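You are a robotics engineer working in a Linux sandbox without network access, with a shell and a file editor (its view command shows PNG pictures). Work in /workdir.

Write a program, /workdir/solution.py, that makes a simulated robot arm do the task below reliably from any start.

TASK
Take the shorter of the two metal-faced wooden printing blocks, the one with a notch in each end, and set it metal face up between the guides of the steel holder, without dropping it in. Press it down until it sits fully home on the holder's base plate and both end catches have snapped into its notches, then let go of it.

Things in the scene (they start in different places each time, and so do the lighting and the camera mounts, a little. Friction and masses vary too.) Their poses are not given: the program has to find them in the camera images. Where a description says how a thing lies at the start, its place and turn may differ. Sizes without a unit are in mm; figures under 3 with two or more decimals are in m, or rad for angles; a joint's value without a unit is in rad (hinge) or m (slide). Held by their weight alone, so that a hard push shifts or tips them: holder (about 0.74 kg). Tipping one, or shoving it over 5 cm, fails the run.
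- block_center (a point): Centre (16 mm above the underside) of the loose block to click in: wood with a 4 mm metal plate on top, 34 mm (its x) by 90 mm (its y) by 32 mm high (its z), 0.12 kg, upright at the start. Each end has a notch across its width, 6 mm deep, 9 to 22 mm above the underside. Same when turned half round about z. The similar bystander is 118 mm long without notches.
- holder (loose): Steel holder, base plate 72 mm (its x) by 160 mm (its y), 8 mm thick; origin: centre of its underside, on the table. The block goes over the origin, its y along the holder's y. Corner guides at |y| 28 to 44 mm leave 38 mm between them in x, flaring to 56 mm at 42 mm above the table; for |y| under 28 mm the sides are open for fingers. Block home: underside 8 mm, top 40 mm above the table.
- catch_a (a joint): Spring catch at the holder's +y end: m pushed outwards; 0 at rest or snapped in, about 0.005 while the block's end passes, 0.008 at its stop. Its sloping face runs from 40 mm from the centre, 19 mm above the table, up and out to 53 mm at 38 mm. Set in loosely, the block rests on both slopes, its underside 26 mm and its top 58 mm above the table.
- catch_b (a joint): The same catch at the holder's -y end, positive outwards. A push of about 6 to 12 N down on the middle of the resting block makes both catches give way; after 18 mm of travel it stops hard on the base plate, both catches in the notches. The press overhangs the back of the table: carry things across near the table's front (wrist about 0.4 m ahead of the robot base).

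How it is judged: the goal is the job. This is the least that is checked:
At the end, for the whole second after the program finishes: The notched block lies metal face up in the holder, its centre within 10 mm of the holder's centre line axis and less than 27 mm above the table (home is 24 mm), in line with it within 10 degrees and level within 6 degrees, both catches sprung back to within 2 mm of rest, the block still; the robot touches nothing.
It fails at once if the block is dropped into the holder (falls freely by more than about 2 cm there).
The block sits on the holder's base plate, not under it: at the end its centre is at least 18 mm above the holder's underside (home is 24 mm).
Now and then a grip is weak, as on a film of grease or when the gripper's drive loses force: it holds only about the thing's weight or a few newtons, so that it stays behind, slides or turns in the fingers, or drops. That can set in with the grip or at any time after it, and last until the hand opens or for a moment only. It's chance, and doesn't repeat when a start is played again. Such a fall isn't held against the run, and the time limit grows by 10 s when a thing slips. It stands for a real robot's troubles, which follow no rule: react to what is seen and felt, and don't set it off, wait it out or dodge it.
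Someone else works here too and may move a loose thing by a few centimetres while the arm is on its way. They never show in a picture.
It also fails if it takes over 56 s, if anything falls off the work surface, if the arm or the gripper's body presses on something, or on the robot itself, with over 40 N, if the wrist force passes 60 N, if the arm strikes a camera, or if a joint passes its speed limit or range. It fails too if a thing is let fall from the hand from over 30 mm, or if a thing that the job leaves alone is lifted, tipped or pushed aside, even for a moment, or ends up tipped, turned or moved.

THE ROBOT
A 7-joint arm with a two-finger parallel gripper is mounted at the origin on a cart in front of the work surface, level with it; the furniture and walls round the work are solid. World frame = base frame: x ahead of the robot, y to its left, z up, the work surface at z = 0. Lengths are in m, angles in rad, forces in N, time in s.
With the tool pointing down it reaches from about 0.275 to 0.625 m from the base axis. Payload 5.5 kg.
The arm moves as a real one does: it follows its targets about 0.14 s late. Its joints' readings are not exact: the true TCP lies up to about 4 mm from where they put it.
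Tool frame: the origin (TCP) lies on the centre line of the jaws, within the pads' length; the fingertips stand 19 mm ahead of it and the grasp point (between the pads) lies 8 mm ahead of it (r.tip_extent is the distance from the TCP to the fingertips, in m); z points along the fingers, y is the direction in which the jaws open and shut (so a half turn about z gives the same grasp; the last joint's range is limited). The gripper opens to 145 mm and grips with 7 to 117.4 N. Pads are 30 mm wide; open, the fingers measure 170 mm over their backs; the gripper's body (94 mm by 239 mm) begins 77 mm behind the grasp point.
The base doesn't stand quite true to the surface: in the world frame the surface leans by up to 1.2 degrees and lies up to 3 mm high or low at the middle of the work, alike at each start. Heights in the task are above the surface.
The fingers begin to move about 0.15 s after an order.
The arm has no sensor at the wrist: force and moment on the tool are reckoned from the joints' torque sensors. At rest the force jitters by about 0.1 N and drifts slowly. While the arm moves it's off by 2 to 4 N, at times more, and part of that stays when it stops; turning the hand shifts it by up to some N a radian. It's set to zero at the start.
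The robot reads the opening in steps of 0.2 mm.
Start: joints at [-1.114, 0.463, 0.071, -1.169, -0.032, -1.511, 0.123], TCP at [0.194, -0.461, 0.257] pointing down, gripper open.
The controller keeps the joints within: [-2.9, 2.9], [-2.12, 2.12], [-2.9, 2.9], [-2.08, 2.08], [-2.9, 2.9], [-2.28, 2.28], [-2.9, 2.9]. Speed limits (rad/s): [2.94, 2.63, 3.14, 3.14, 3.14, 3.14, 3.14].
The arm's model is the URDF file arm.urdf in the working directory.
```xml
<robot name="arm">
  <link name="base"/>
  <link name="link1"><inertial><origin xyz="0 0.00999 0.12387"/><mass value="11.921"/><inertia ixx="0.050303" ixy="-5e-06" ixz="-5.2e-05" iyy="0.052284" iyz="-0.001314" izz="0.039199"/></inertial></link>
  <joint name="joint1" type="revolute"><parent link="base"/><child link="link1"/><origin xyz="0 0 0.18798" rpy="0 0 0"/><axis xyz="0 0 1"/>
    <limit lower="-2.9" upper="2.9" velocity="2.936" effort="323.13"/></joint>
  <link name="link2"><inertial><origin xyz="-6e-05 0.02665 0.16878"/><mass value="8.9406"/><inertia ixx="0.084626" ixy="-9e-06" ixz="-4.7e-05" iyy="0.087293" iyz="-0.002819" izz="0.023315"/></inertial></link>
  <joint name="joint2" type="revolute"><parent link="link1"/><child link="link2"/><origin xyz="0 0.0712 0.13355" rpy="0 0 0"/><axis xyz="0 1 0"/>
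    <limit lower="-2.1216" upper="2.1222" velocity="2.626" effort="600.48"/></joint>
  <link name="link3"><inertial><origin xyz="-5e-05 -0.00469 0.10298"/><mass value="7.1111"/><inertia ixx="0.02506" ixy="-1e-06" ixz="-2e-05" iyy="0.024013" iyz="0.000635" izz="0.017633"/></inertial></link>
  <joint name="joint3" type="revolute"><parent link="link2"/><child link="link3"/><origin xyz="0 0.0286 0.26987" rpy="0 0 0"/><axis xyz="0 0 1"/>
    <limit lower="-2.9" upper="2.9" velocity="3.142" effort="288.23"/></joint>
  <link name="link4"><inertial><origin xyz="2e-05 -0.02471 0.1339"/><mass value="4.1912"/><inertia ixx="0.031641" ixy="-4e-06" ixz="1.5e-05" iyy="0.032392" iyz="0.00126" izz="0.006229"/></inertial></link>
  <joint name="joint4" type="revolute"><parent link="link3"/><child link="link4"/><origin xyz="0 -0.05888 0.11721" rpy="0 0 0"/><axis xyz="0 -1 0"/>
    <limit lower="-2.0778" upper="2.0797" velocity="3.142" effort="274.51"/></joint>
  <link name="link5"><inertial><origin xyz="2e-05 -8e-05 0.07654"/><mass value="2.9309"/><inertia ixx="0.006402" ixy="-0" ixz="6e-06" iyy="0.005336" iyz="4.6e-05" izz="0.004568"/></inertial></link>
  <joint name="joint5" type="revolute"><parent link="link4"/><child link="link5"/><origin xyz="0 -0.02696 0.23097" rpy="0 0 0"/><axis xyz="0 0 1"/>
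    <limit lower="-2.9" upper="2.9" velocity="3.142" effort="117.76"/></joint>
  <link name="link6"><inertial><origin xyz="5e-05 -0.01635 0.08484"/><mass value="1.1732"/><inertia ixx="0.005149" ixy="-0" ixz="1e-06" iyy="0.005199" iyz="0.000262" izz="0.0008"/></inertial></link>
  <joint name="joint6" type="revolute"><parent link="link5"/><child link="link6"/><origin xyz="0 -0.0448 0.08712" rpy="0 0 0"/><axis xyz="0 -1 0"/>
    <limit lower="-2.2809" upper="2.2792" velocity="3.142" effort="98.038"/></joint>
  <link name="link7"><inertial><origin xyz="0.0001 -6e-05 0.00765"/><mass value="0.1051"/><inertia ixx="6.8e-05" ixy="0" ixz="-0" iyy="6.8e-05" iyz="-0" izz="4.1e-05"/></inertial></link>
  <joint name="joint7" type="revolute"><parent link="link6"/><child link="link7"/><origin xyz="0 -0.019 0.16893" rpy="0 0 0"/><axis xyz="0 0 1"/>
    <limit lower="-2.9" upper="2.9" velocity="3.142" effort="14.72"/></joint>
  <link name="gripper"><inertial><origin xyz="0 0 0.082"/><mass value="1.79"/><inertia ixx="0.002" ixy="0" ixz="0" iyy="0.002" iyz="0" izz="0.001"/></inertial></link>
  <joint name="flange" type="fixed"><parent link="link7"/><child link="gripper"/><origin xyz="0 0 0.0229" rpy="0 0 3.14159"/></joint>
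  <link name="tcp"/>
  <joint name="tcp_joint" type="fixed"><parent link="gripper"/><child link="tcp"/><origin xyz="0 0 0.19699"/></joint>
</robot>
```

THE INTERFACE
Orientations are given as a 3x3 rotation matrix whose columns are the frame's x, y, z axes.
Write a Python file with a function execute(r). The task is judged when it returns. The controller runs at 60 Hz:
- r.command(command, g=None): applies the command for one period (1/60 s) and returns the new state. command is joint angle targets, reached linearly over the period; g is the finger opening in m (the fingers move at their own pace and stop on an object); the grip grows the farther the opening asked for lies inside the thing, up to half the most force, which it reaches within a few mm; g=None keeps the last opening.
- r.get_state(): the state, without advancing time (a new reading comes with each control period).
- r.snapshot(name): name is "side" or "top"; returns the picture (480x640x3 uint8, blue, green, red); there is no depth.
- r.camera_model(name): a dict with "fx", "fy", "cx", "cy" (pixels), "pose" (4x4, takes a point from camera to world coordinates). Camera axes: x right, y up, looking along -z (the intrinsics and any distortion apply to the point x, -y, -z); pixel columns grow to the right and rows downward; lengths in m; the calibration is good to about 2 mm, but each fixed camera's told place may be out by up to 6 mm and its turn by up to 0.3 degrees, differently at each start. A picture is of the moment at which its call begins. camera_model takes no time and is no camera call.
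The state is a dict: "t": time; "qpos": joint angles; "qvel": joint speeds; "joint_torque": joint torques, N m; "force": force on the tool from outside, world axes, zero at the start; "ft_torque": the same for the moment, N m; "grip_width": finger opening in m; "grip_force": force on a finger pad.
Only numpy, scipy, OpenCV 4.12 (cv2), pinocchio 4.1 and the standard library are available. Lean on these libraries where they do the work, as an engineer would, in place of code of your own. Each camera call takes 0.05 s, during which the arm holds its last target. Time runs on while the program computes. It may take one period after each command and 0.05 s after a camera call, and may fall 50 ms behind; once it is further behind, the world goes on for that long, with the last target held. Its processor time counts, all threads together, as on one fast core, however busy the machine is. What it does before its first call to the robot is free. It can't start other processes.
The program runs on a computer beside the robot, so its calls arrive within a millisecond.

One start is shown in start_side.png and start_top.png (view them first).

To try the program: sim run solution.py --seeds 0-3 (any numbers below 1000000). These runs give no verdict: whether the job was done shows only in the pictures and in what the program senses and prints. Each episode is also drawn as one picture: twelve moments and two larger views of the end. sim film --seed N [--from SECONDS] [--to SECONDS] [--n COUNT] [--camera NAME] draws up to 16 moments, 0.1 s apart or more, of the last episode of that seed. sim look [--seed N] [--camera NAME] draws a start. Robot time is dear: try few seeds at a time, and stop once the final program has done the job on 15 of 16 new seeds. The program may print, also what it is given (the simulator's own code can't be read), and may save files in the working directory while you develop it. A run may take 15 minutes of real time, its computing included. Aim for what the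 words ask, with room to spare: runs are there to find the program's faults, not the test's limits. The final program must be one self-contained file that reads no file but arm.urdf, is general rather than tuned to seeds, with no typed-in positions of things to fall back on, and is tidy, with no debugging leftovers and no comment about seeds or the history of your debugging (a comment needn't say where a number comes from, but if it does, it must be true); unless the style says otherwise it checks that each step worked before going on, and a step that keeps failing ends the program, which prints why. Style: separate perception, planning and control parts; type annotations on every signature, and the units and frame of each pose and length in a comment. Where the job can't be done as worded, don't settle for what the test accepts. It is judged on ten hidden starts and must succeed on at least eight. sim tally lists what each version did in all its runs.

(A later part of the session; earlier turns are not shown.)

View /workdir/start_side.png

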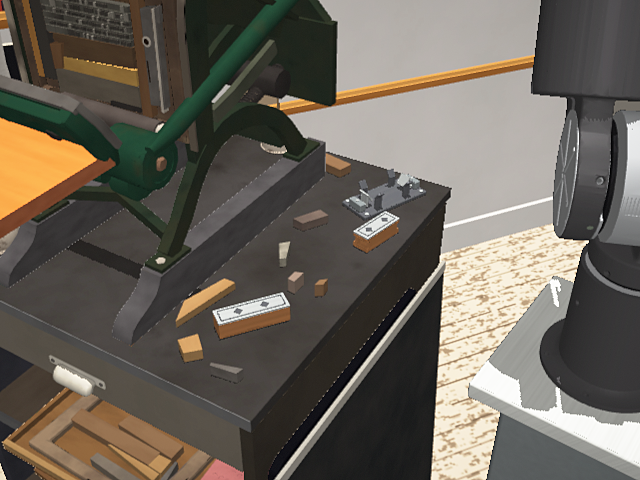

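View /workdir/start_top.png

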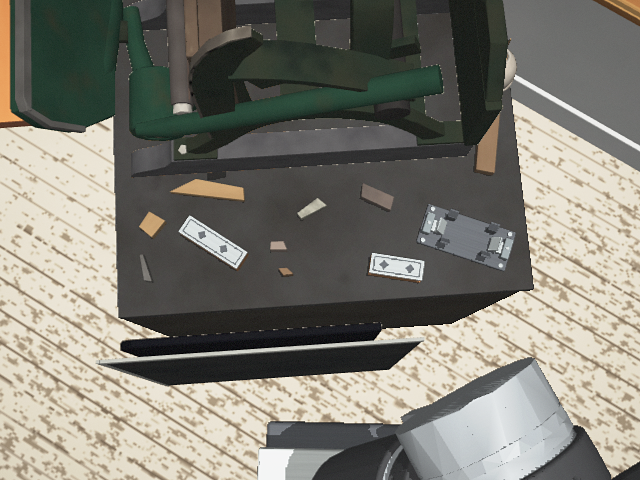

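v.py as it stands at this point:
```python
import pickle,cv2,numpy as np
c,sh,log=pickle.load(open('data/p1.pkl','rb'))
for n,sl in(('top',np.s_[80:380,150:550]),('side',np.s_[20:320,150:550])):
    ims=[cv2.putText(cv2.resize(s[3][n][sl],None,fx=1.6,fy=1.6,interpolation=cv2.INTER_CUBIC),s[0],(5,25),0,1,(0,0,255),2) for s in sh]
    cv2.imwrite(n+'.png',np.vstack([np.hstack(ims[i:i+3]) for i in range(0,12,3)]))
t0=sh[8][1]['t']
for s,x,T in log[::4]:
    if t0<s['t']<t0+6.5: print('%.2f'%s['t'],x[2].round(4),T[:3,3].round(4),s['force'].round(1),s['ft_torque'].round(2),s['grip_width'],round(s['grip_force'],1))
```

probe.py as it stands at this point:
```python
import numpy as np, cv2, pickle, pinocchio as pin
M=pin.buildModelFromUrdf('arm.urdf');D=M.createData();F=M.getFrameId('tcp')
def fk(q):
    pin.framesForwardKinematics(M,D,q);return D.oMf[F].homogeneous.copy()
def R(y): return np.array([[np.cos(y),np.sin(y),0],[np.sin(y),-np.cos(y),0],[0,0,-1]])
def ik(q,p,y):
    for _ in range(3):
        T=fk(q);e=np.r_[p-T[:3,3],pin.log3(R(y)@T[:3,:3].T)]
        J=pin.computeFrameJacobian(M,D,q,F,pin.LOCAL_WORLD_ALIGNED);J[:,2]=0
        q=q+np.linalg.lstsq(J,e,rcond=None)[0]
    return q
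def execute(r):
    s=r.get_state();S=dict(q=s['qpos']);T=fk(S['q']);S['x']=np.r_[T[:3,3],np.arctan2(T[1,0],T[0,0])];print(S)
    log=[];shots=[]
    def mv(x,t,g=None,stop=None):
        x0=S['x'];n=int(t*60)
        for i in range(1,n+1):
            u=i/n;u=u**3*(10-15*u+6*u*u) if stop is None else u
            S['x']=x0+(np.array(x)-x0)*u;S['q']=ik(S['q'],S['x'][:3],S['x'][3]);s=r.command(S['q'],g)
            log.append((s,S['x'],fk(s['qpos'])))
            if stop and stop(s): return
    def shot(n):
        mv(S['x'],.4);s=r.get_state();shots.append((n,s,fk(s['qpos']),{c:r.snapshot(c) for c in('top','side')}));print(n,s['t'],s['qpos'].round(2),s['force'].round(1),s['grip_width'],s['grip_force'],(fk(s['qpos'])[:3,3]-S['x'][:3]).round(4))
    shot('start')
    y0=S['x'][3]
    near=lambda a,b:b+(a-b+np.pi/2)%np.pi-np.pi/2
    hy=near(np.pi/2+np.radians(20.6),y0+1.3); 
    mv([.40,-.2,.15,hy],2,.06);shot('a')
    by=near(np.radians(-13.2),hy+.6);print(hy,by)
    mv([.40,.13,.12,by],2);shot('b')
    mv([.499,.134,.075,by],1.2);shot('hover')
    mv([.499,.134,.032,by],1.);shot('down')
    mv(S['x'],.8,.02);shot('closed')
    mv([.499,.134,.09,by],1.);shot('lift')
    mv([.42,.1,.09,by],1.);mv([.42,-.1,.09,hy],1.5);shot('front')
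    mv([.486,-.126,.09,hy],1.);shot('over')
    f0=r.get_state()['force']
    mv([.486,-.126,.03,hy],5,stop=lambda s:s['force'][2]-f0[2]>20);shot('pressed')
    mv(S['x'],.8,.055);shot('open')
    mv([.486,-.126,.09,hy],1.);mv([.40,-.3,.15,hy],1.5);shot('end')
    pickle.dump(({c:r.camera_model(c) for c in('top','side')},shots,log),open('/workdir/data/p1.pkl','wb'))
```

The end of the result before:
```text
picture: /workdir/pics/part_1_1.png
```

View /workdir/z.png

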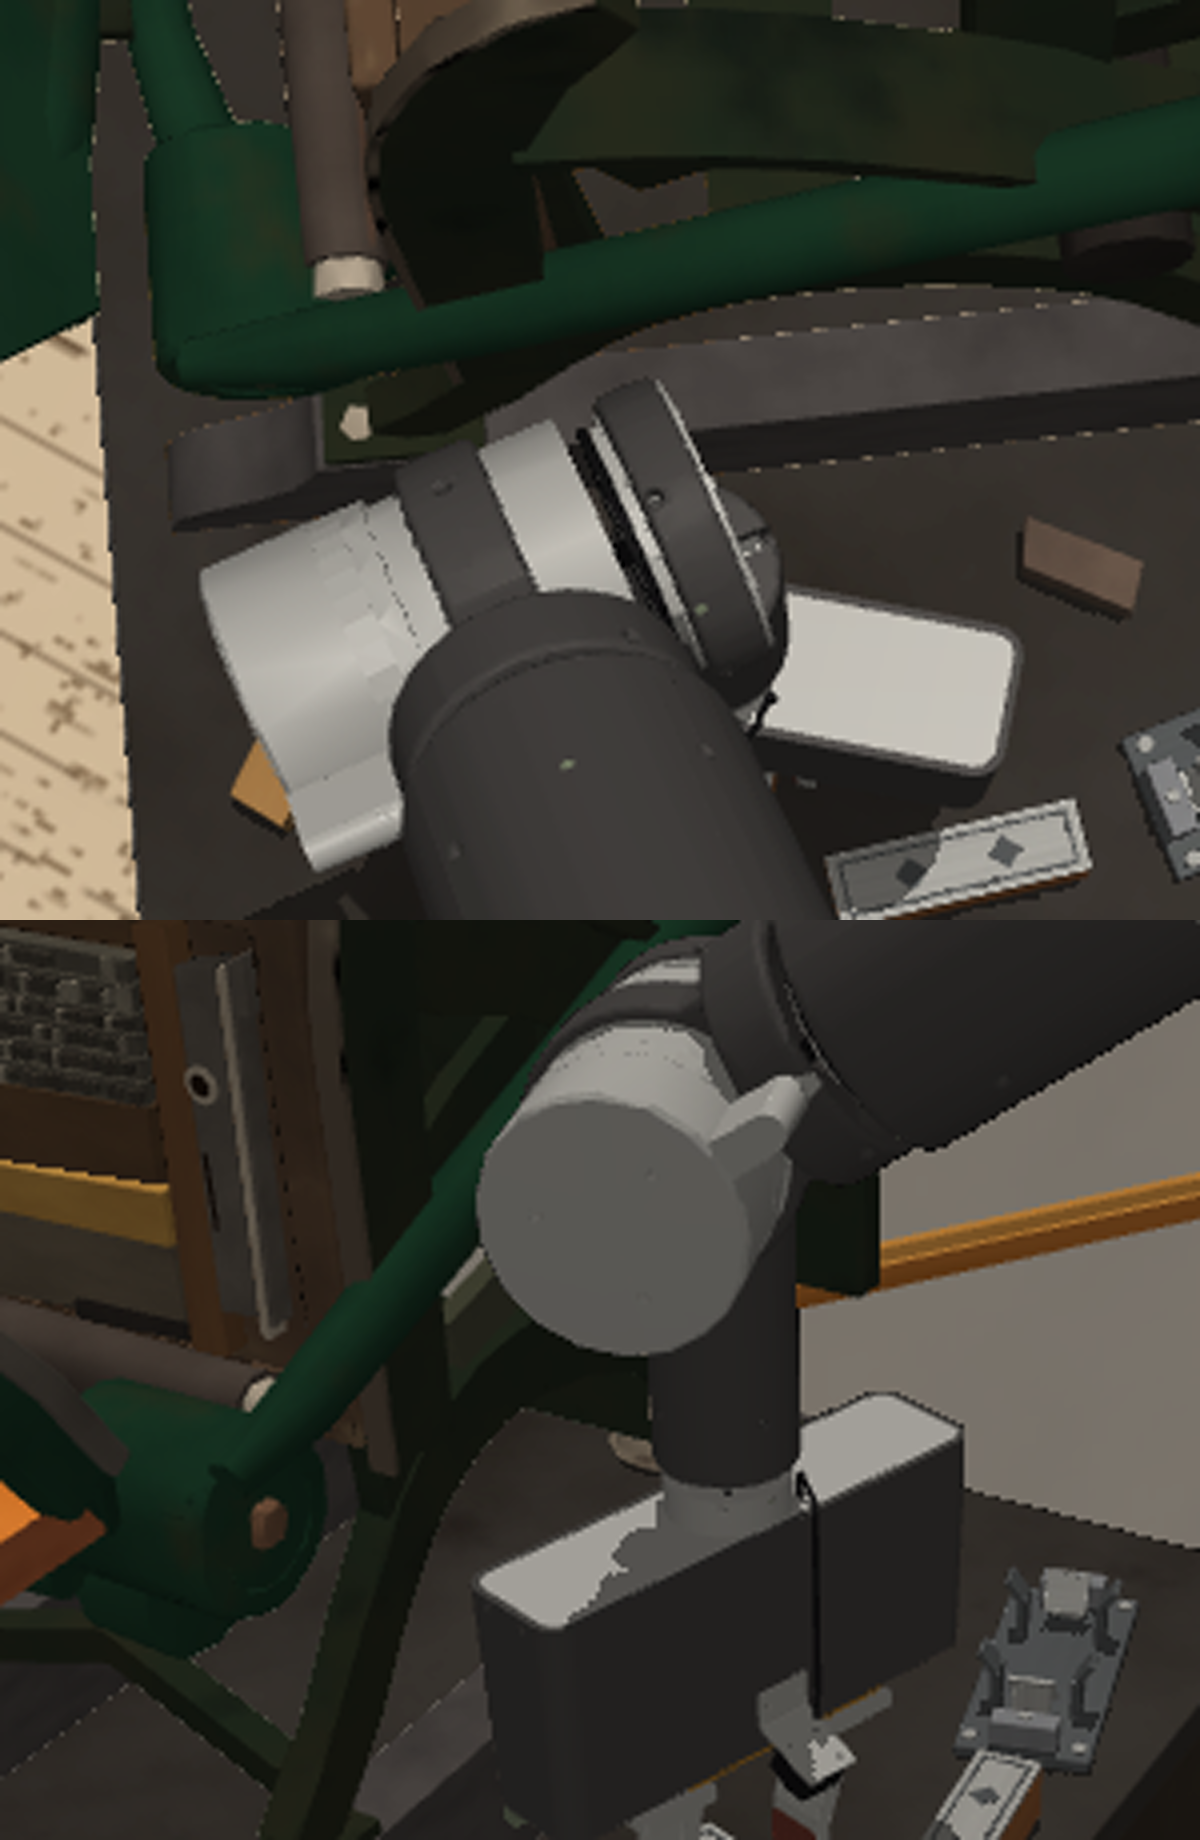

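```bash
cd /workdir; python3 - <<'E'
s=open('probe.py').read()
s=s.replace("mv([.499,.134,.032,by],1.);shot('down')","f0=r.get_state()['force'];mv([.499,.134,.032,by],3.,stop=lambda s:np.linalg.norm(s['force']-f0)>10);shot('down');mv(S['x']+[0,0,.002,0],.3)")
s=s.replace("    def shot(n):\n","    def shot(n):\n        pickle.dump(({c:r.camera_model(c) for c in('top','side')},shots,log),open('/workdir/data/p1.pkl','wb'))\n")
s=s.replace("[.486,-.126,.03,hy],5,stop=lambda s:s['force'][2]-f0[2]>20","[.486,-.126,.03,hy],5,stop=lambda s:np.linalg.norm(s['force']-f0)>20")
open('probe.py','w').write(s)
E
sim run probe.py --seeds 1; cat >> v.py <<'E'
t0=sh[3][1]['t']
for s,x,T in log[::6]:
    if t0<s['t']<t0+4: print('%.2f'%s['t'],x[2].round(4),T[:3,3].round(4),s['force'].round(1),s['ft_torque'].round(2),s['joint_torque'].round(1))
E
python3 v.py
```

```text
seed 1: ran (23.85 s, 0.1 s of it while the program computed)
  peaks (forces smoothed over 0.04 s; joint_speed as a share of its limit): {'wrist_N': 39.12, 'joint_speed': 0.26}
  printed:
    {'q': array([-1.1143069 ,  0.46332288,  0.07078439, -1.16918126, -0.03149703,
           -1.51129648,  0.12279858]), 'x': array([ 0.1941379 , -0.46053451,  0.25696837, -1.17184926])}
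    start 0.4 [-1.11  0.46  0.07 -1.17 -0.03 -1.51  0.12] [ 0.2  0.1 -0.1] 0.14508 0.0 [-0. -0.  0.]
    a 2.9 [-0.4   0.4   0.07 -1.62 -0.03 -1.12  0.89] [-0.7  0.9 -0.4] 0.06006 0.0 [-0.0011  0.0003 -0.0004]
    -1.2112585008840644 -0.23038346126325138
    b 5.4 [ 0.38  0.37  0.07 -1.77 -0.03 -1.    0.69] [2.6 5.7 1.4] 0.06006 0.0 [ 0.0006 -0.0002  0.0001]
    hover 7.1 [ 0.32  0.65  0.07 -1.46 -0.05 -1.03  0.63] [ 3.1  5.5 -0.2] 0.06006 0.0 [-0.0001  0.0002  0.    ]
    down 9.6833 [ 0.31  0.69  0.07 -1.49 -0.06 -0.96  0.63] [-0.4  1.7 28.6] 0.059904 14.082226370072135 [ 0.0013 -0.0005  0.0012]
    closed 11.2833 [ 0.31  0.69  0.07 -1.49 -0.06 -0.96  0.63] [4.6 5.5 2.1] 0.033384 58.69900345802307 [-0.0002 -0.0011 -0.0009]
    lift 12.7833 [ 0.32  0.63  0.07 -1.44 -0.05 -1.07  0.63] [ 1.7  5.8 -0.3] 0.033384 58.698241263628006 [-0.0001  0.0001 -0.0002]
    front 15.7833 [-0.17  0.44  0.07 -1.77 -0.04 -0.93  1.13] [-0.5  0.6 -2.2] 0.033384 58.699386566877365 [0.0001 0.0009 0.0001]
    over 17.2833 [-0.2   0.6   0.07 -1.5  -0.04 -1.05  1.1 ] [-3.6  2.8  8.8] 0.033384 58.70778411626816 [-0.0001  0.0003 -0.0005]
    pressed 18.05 [-0.2   0.6   0.07 -1.5  -0.05 -1.05  1.1 ] [ 3.1  5.3 39.1] 0.033384 58.73892590403557 [-0.0002  0.0001  0.0018]
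    open 19.35 [-0.2   0.6   0.07 -1.51 -0.05 -1.04  1.09] [ 1.5 -1.   1. ] 0.055068 0.3898424675418255 [-0.0004 -0.0002 -0.0009]
    end 22.4 [-0.59  0.52  0.07 -1.42 -0.04 -1.2   0.7 ] [0.1 0.8 0.1] 0.055068 0.0 [0.0006 0.0002 0.0013]
seed 1 drawn, picture: /workdir/pics/film_3_1.png
1 run
17.45 0.0892 [ 0.4859 -0.1257  0.0895] [-3.8  2.9  8.6] [ 0.56  1.04 -0.06] 0.033384 58.7
17.52 0.0884 [ 0.4859 -0.1257  0.0895] [-3.7  2.6  8.4] [ 0.55  1.04 -0.06] 0.033384 58.7
17.58 0.0876 [ 0.4859 -0.1257  0.0893] [-1.5  3.  15.6] [ 0.6   0.68 -0.03] 0.033384 58.7
17.65 0.0868 [ 0.4858 -0.1257  0.089 ] [ 2.2  1.4 27.6] [ 0.34 -0.2  -0.07] 0.033384 58.7
17.72 0.0868 [ 0.4857 -0.1258  0.0888] [ 5.9  5.1 34.7] [ 1.19 -0.97 -0.13] 0.033384 58.7
17.78 0.0868 [ 0.4857 -0.1259  0.0886] [ 7.3  5.7 38.7] [ 1.2  -1.21 -0.1 ] 0.033384 58.7
17.85 0.0868 [ 0.4857 -0.1259  0.0886] [ 4.3  6.1 39. ] [ 1.34 -0.41 -0.09] 0.033384 58.7
17.92 0.0868 [ 0.4858 -0.1259  0.0886] [ 3.2  5.3 38.8] [ 1.18 -0.09 -0.1 ] 0.033384 58.7
17.98 0.0868 [ 0.4858 -0.1259  0.0886] [ 3.   5.3 39.1] [ 1.18 -0.13 -0.12] 0.033384 58.7
18.05 0.0868 [ 0.4858 -0.1259  0.0886] [ 3.1  5.3 39.1] [ 1.18 -0.13 -0.11] 0.033384 58.7
18.22 0.0868 [ 0.4858 -0.1259  0.0886] [ 3.1  5.3 39.3] [ 1.17 -0.13 -0.11] 0.033384 58.7
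18.28 0.0868 [ 0.4858 -0.1259  0.0886] [ 3.1  5.2 39.4] [ 1.18 -0.13 -0.11] 0.033384 58.7
18.35 0.0868 [ 0.4856 -0.1259  0.0883] [0.1 1.2 3. ] [-0.07 -0.1  -0.06] 0.037596 0.1
18.42 0.0868 [ 0.4853 -0.1258  0.0877] [-1.3  1.6  0.1] [ 0.02  0.04 -0.07] 0.048048 0.0
18.48 0.0868 [ 0.486  -0.1259  0.0874] [-0.4  0.7  0.1] [-0.01 -0.01 -0.04] 0.053352 0.0
18.55 0.0868 [ 0.4868 -0.126   0.0874] [-0.1  0.7  0.1] [-0.   -0.03 -0.02] 0.054599999999999996 0.1
18.62 0.0868 [ 0.4873 -0.126   0.0874] [ 0.1  0.8 -0.3] [ 0.03  0.   -0.01] 0.054912 0.0
18.68 0.0868 [ 0.4876 -0.1262  0.0874] [ 0.5  1.  -0.1] [ 0.07 -0.02  0.04] 0.054912 0.0
18.75 0.0868 [ 0.4876 -0.1265  0.0873] [ 1.3 -0.3 -0.1] [ 0.02 -0.07  0.06] 0.055068 0.0
18.82 0.0868 [ 0.4868 -0.1264  0.0868] [ 0.4  0.4 -0.1] [ 0.04 -0.07  0.02] 0.055068 0.2
18.88 0.0868 [ 0.4863 -0.1263  0.0865] [ 1.1 -0.5  1. ] [-0.05 -0.15  0.04] 0.055068 0.4
18.95 0.0868 [ 0.4861 -0.1263  0.0863] [ 1.4 -1.1  1.1] [-0.09 -0.17  0.03] 0.055068 0.5
19.02 0.0868 [ 0.486  -0.1263  0.0862] [ 1.2 -1.3  1.3] [-0.12 -0.17  0.03] 0.055068 0.5
19.08 0.0868 [ 0.4858 -0.1262  0.0861] [ 1.2 -1.4  1.2] [-0.11 -0.16  0.03] 0.055068 0.4
19.15 0.0868 [ 0.4857 -0.1262  0.086 ] [ 1.  -1.4  1. ] [-0.12 -0.16  0.01] 0.055068 0.4
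19.22 0.0868 [ 0.4857 -0.1262  0.086 ] [ 1.2 -1.4  1.2] [-0.13 -0.17  0.02] 0.055068 0.4
19.28 0.0868 [ 0.4856 -0.1262  0.0859] [ 1.3 -1.2  1. ] [-0.12 -0.16  0.05] 0.055068 0.4
19.35 0.0868 [ 0.4856 -0.1262  0.0859] [ 1.5 -1.   1. ] [-0.12 -0.17  0.07] 0.055068 0.4
19.52 0.0868 [ 0.4855 -0.1262  0.0859] [ 1.6 -1.5  1. ] [-0.12 -0.17  0.07] 0.055068 0.4
19.58 0.0869 [ 0.4855 -0.1262  0.0859] [ 1.6 -1.5  1. ] [-0.12 -0.16  0.06] 0.055068 0.4
19.65 0.087 [ 0.4855 -0.1262  0.0859] [ 1.7 -1.4  0.9] [-0.11 -0.16  0.06] 0.055068 0.4
19.72 0.0872 [ 0.4855 -0.1262  0.0859] [ 1.3 -1.3  1. ] [-0.12 -0.16  0.05] 0.055068 0.4
19.78 0.0875 [ 0.4855 -0.1262  0.0859] [ 1.2 -1.6  0.7] [-0.12 -0.15  0.04] 0.055068 0.4
19.85 0.0878 [ 0.4857 -0.1262  0.0863] [ 1.1 -1.5 -0.3] [-0.05 -0.07  0.06] 0.055068 0.1
19.92 0.0882 [ 0.486  -0.1263  0.0868] [ 0.8 -0.5  0.1] [-0.01 -0.03  0.06] 0.055068 0.0
19.98 0.0886 [ 0.4862 -0.1263  0.0873] [0.5 0.1 0. ] [ 0.02 -0.02  0.04] 0.055068 0.0
20.05 0.089 [ 0.4864 -0.1263  0.0878] [-0.1 -0.3 -0.6] [ 0.06 -0.01 -0.01] 0.055068 0.0
20.12 0.0893 [ 0.4865 -0.1264  0.088 ] [ 0.2  0.2 -0.7] [ 0.07 -0.02  0.01] 0.055068 0.0
20.18 0.0896 [ 0.4865 -0.1264  0.0883] [ 1.3 -0.1 -0.4] [ 0.03 -0.13  0.  ] 0.055068 0.0
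20.25 0.0898 [ 0.4856 -0.1263  0.0885] [-0.1 -0.  -1.3] [ 0.09 -0.02 -0.03] 0.055068 0.1
20.32 0.0899 [ 0.485  -0.1262  0.0886] [ 0.5  0.2 -1.7] [ 0.12 -0.06  0.02] 0.055068 0.1
20.38 0.09 [ 0.4846 -0.1262  0.0888] [ 1.3  1.  -1. ] [ 0.11 -0.08  0.08] 0.055068 0.1
20.45 0.09 [ 0.4843 -0.1261  0.0888] [ 1.2  0.5 -1.5] [ 0.11 -0.07  0.07] 0.055068 0.1
20.52 0.09 [ 0.4842 -0.1261  0.0889] [ 0.9  0.3 -0.9] [ 0.06 -0.08  0.07] 0.055068 0.1
20.58 0.0904 [ 0.4841 -0.1261  0.0889] [ 0.6 -0.  -1. ] [ 0.03 -0.01  0.11] 0.055068 0.1
20.65 0.0912 [ 0.4847 -0.1262  0.0894] [ 1.2 -0.9  0.3] [-0.05 -0.07  0.07] 0.055068 0.0
20.72 0.0925 [ 0.4849 -0.1265  0.09  ] [0.4 0.3 0.8] [-0.03 -0.08 -0.01] 0.055068 0.1
20.78 0.0946 [ 0.4842 -0.1286  0.0911] [ 1.1  0.6 -0.4] [ 0.13 -0.09  0.05] 0.055068 0.1
20.85 0.0973 [ 0.483 -0.133  0.093] [ 0.7  1.9 -1.9] [ 0.27 -0.08  0.02] 0.055068 0.1
20.92 0.1007 [ 0.481  -0.1397  0.0957] [-0.3  1.8 -0.6] [ 0.14 -0.02 -0.03] 0.055068 0.0
20.98 0.1046 [ 0.4781 -0.1486  0.0991] [ 1.6  1.8 -0.3] [ 0.12 -0.07  0.11] 0.055068 0.0
21.05 0.109 [ 0.474  -0.1592  0.1032] [ 1.4  0.7 -0.4] [ 0.1  -0.06  0.08] 0.055068 0.0
21.12 0.1138 [ 0.4686 -0.1712  0.1074] [ 0.4  1.3 -0. ] [ 0.08 -0.04 -0.01] 0.055068 0.0
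21.18 0.1188 [ 0.4618 -0.1841  0.1117] [ 1.7  1.4 -0.1] [ 0.08 -0.08  0.12] 0.055068 0.0
21.25 0.1237 [ 0.4535 -0.1976  0.1157] [ 0.4  1.  -1.4] [ 0.18 -0.03 -0.02] 0.055068 0.0
21.32 0.1286 [ 0.4439 -0.2113  0.1193] [-0.8  0.5  0.3] [-0.03  0.05  0.  ] 0.055068 0.0
21.38 0.1332 [ 0.4359 -0.2251  0.1237] [0.2 1.3 0.3] [0.01 0.01 0.06] 0.055068 0.0
21.45 0.1374 [ 0.4291 -0.2391  0.1287] [0.2 1.8 0.5] [ 0.02 -0.01  0.04] 0.055068 0.0
21.52 0.1411 [ 0.4226 -0.2524  0.1333] [1.  0.6 0.2] [-0.01 -0.02  0.12] 0.055068 0.0
21.58 0.1441 [ 0.4165 -0.2645  0.1374] [ 1.   0.3 -0.3] [ 0.01 -0.02  0.12] 0.055068 0.0
21.65 0.1465 [ 0.4111 -0.2752  0.141 ] [0.3 0.6 0.2] [-0.02  0.01  0.07] 0.055068 0.0
21.72 0.1482 [ 0.4066 -0.284   0.1441] [ 0.4  0.5 -0.2] [-0.01  0.04  0.1 ] 0.055068 0.0
21.78 0.1493 [ 0.4036 -0.2907  0.1468] [ 1.2  1.1 -0.3] [ 0.02 -0.    0.16] 0.055068 0.0
21.85 0.1498 [ 0.4018 -0.2954  0.1489] [-0.6  0.5  0.4] [-0.03  0.04 -0.02] 0.055068 0.0
21.92 0.15 [ 0.4008 -0.2983  0.1504] [-1.1 -0.1  0.3] [-0.03  0.04 -0.06] 0.055068 0.0
22.03 0.15 [ 0.4003 -0.3     0.1515] [ 0.3  0.5 -1.5] [0.12 0.01 0.04] 0.055068 0.0
22.10 0.15 [ 0.4004 -0.3     0.1516] [ 0.6  1.  -0.7] [ 0.1  -0.02  0.04] 0.055068 0.0
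22.17 0.15 [ 0.4005 -0.2999  0.1517] [ 0.5  0.8 -0.8] [ 0.1  -0.    0.04] 0.055068 0.0
22.23 0.15 [ 0.4006 -0.2999  0.1518] [ 0.7  0.5 -0.7] [ 0.08 -0.01  0.06] 0.055068 0.0
22.30 0.15 [ 0.4007 -0.2999  0.1518] [ 0.5  0.6 -0.3] [ 0.06 -0.01  0.04] 0.055068 0.0
22.37 0.15 [ 0.4007 -0.2999  0.1516] [0.5 0.9 0.2] [ 0.03 -0.02  0.05] 0.055068 0.0
7.22 0.0748 [0.499  0.1341 0.075 ] [2.9 5.7 0. ] [ 0.17 -0.09  0.51] [-17.8 -46.1  -7.8  39.4  -9.1  -7.3  -0.7]
7.32 0.0733 [0.499  0.1341 0.075 ] [2.7 5.4 0.3] [ 0.17 -0.09  0.5 ] [-17.8 -35.8  -7.8  36.4  -9.3  -5.3  -0.6]
7.42 0.0719 [0.499 0.134 0.075] [2.4 5.3 0. ] [ 0.16 -0.09  0.5 ] [-17.8 -16.7  -7.8  29.4  -9.7  -0.2  -0.6]
7.52 0.0705 [0.4987 0.1339 0.0743] [1.3 5.4 1.3] [ 0.11 -0.09  0.49] [-18.2 -19.6  -7.9  19.3 -10.3   7.1  -0.5]
7.62 0.069 [0.5    0.1345 0.0727] [ 2.3  5.9 -0.5] [ 0.19 -0.06  0.5 ] [-18.  -27.4  -8.2   6.9 -11.1   5.3  -0.4]
7.72 0.0676 [0.5014 0.1347 0.0713] [4.  5.5 1.5] [ 0.15 -0.26  0.5 ] [-17.9 -28.4  -7.9  -6.8  -8.8   5.3  -0.2]
7.82 0.0662 [0.5006 0.1345 0.0692] [2.5 4.9 1.1] [ 0.12 -0.14  0.47] [-17.8 -26.7  -7.8  -1.7  -8.9   5.4   0. ]
7.92 0.0647 [0.4998 0.1343 0.0673] [2.2 4.4 0.1] [ 0.13 -0.08  0.42] [-17.6 -26.5  -7.7  -1.1  -9.2   5.5   0.2]
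8.02 0.0633 [0.4995 0.1343 0.0656] [3.9 4.6 0.9] [ 0.12 -0.17  0.49] [-17.6 -25.9  -7.7  -2.3  -9.4   5.2   0.5]
8.12 0.0619 [0.4992 0.1343 0.064 ] [2.5 5.1 1.5] [ 0.11 -0.18  0.48] [-18.2 -25.9  -8.1  -2.2 -10.2   5.4   0.9]
8.22 0.0604 [0.4991 0.1343 0.0624] [ 2.6  6.6 -0.3] [ 0.24 -0.06  0.55] [-18.7 -26.7  -8.7  -2.  -10.1   5.3   1.3]
8.32 0.059 [0.4992 0.1339 0.061 ] [2.5 4.5 0.6] [ 0.12 -0.14  0.43] [-18.1 -26.4  -8.   -2.   -8.8   5.4   1.5]
8.42 0.0576 [0.4991 0.134  0.0595] [2.2 5.6 0.3] [ 0.17 -0.09  0.49] [-19.  -26.7  -8.7  -1.9  -9.2   5.5   1.9]
8.52 0.0561 [0.499  0.1341 0.058 ] [2.  5.4 1. ] [ 0.14 -0.12  0.48] [-19.  -26.5  -8.6  -2.1  -9.4   5.4   1.7]
8.62 0.0547 [0.499  0.1341 0.0566] [1.9 5.7 0.5] [ 0.16 -0.1   0.5 ] [-19.4 -26.7  -8.8  -2.  -10.    5.5   1.7]
8.72 0.0533 [0.4989 0.1342 0.0551] [2.  5.3 0.4] [ 0.15 -0.1   0.47] [-19.4 -26.7  -8.7  -2.1 -10.6   5.5   1.7]
8.82 0.0518 [0.499  0.134  0.0537] [2.3 4.9 1.2] [ 0.09 -0.16  0.48] [-19.7 -26.6  -8.8  -2.3  -8.6   5.4   1.7]
8.92 0.0504 [0.4991 0.134  0.0523] [1.5 5.2 0.9] [ 0.11 -0.13  0.45] [-19.8 -26.6  -8.8  -2.1  -9.    5.6   1.6]
9.02 0.049 [0.499  0.134  0.0509] [ 2.6  4.7 -0.1] [ 0.15 -0.07  0.44] [-19.6 -27.3  -8.7  -2.1  -9.2   5.5   1.6]
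9.12 0.0475 [0.499  0.1341 0.0494] [2.5 4.  0.6] [ 0.1  -0.12  0.39] [-19.6 -27.   -8.3  -2.3  -9.4   5.5   1.6]
9.22 0.0461 [0.4989 0.1342 0.048 ] [2.7 5.1 1.2] [ 0.11 -0.18  0.47] [-20.4 -26.6  -8.9  -2.7 -10.1   5.3   1.6]
9.32 0.0451 [0.4993 0.1339 0.0468] [ 0.5  4.3 17.7] [ 0.27 -0.08  0.58] [-21.4 -23.   -9.7  -5.4  -7.9   5.7   1.8]
9.42 0.0451 [0.4999 0.1337 0.0464] [-0.8  2.1 27.5] [0.27 0.1  0.53] [-16.6 -18.9  -9.4  -7.4  -7.4   6.3   1.7]
9.52 0.0451 [0.5002 0.1335 0.0463] [-0.3  1.6 28.2] [0.23 0.03 0.51] [-15.9 -16.5  -9.1  -7.8  -7.3   6.1   1.8]
9.62 0.0451 [0.5003 0.1335 0.0463] [-0.3  1.9 28.6] [0.23 0.02 0.54] [-16.5 -16.2  -9.3  -7.9  -7.3   6.1   1.8]
9.82 0.0452 [0.5003 0.1335 0.0463] [-0.4  1.8 28.8] [0.21 0.01 0.53] [-16.5 -16.1  -9.2  -8.   -7.2   6.2   1.8]
9.92 0.0459 [0.5003 0.1335 0.0463] [-0.5  1.5 28.7] [0.22 0.01 0.53] [-16.5 -19.6  -9.2  -7.2  -7.2   5.7   1.8]
10.02 0.047 [0.5003 0.1335 0.0463] [-0.5  1.8 28.6] [0.22 0.02 0.53] [-16.5 -31.7  -9.2  -4.   -7.    3.2   1.7]
10.12 0.0471 [0.5003 0.1335 0.0463] [-0.5  1.7 28.6] [0.22 0.02 0.53] [-16.4 -39.7  -9.2  -1.5  -6.8   0.7   1.7]
10.22 0.0471 [0.5003 0.1335 0.0463] [-0.3  1.7 28.5] [0.22 0.01 0.53] [-16.4 -41.1  -9.2  -0.7  -6.7  -0.2   1.7]
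10.32 0.0471 [0.5002 0.1335 0.0463] [ 1.8  4.6 15. ] [ 0.37 -0.23  0.5 ] [-16.4 -41.2  -9.2  -0.5  -6.6  -0.5   1.7]
10.42 0.0471 [0.5002 0.1335 0.0462] [3.2 7.1 1.1] [ 0.39 -0.21  0.5 ] [-16.  -42.1  -9.   -0.4  -6.4  -1.    1.6]
10.52 0.0471 [0.5002 0.1335 0.0462] [2.8 5.4 1.1] [ 0.12 -0.17  0.51] [-14.7 -47.9  -9.2   0.4  -5.2  -3.5   1.7]
10.62 0.0471 [0.5002 0.1335 0.0462] [2.9 5.6 0.9] [ 0.12 -0.17  0.52] [-13.1 -53.8  -9.3   1.4  -4.   -5.9   1.7]
10.72 0.0471 [0.5002 0.1335 0.0462] [2.7 5.4 0.9] [ 0.11 -0.16  0.51] [-11.6 -59.7  -9.3   2.4  -2.8  -8.3   1.7]
10.82 0.0471 [0.4996 0.1333 0.0462] [3.8 5.9 1.6] [ 0.2  -0.31  0.56] [-10.2 -65.6  -9.5   3.1  -1.6  -7.5   1.7]
10.92 0.0471 [0.4992 0.1331 0.0462] [4.4 6.2 1.6] [ 0.25 -0.37  0.59] [ -8.9 -71.7  -9.8   4.   -0.4  -7.9   1.7]
11.02 0.0471 [0.499  0.133  0.0462] [4.6 6.4 2. ] [ 0.28 -0.39  0.6 ] [ -7.4 -77.6 -10.    4.9   0.8  -8.    1.8]
```

View /workdir/top.png

View /workdir/side.png

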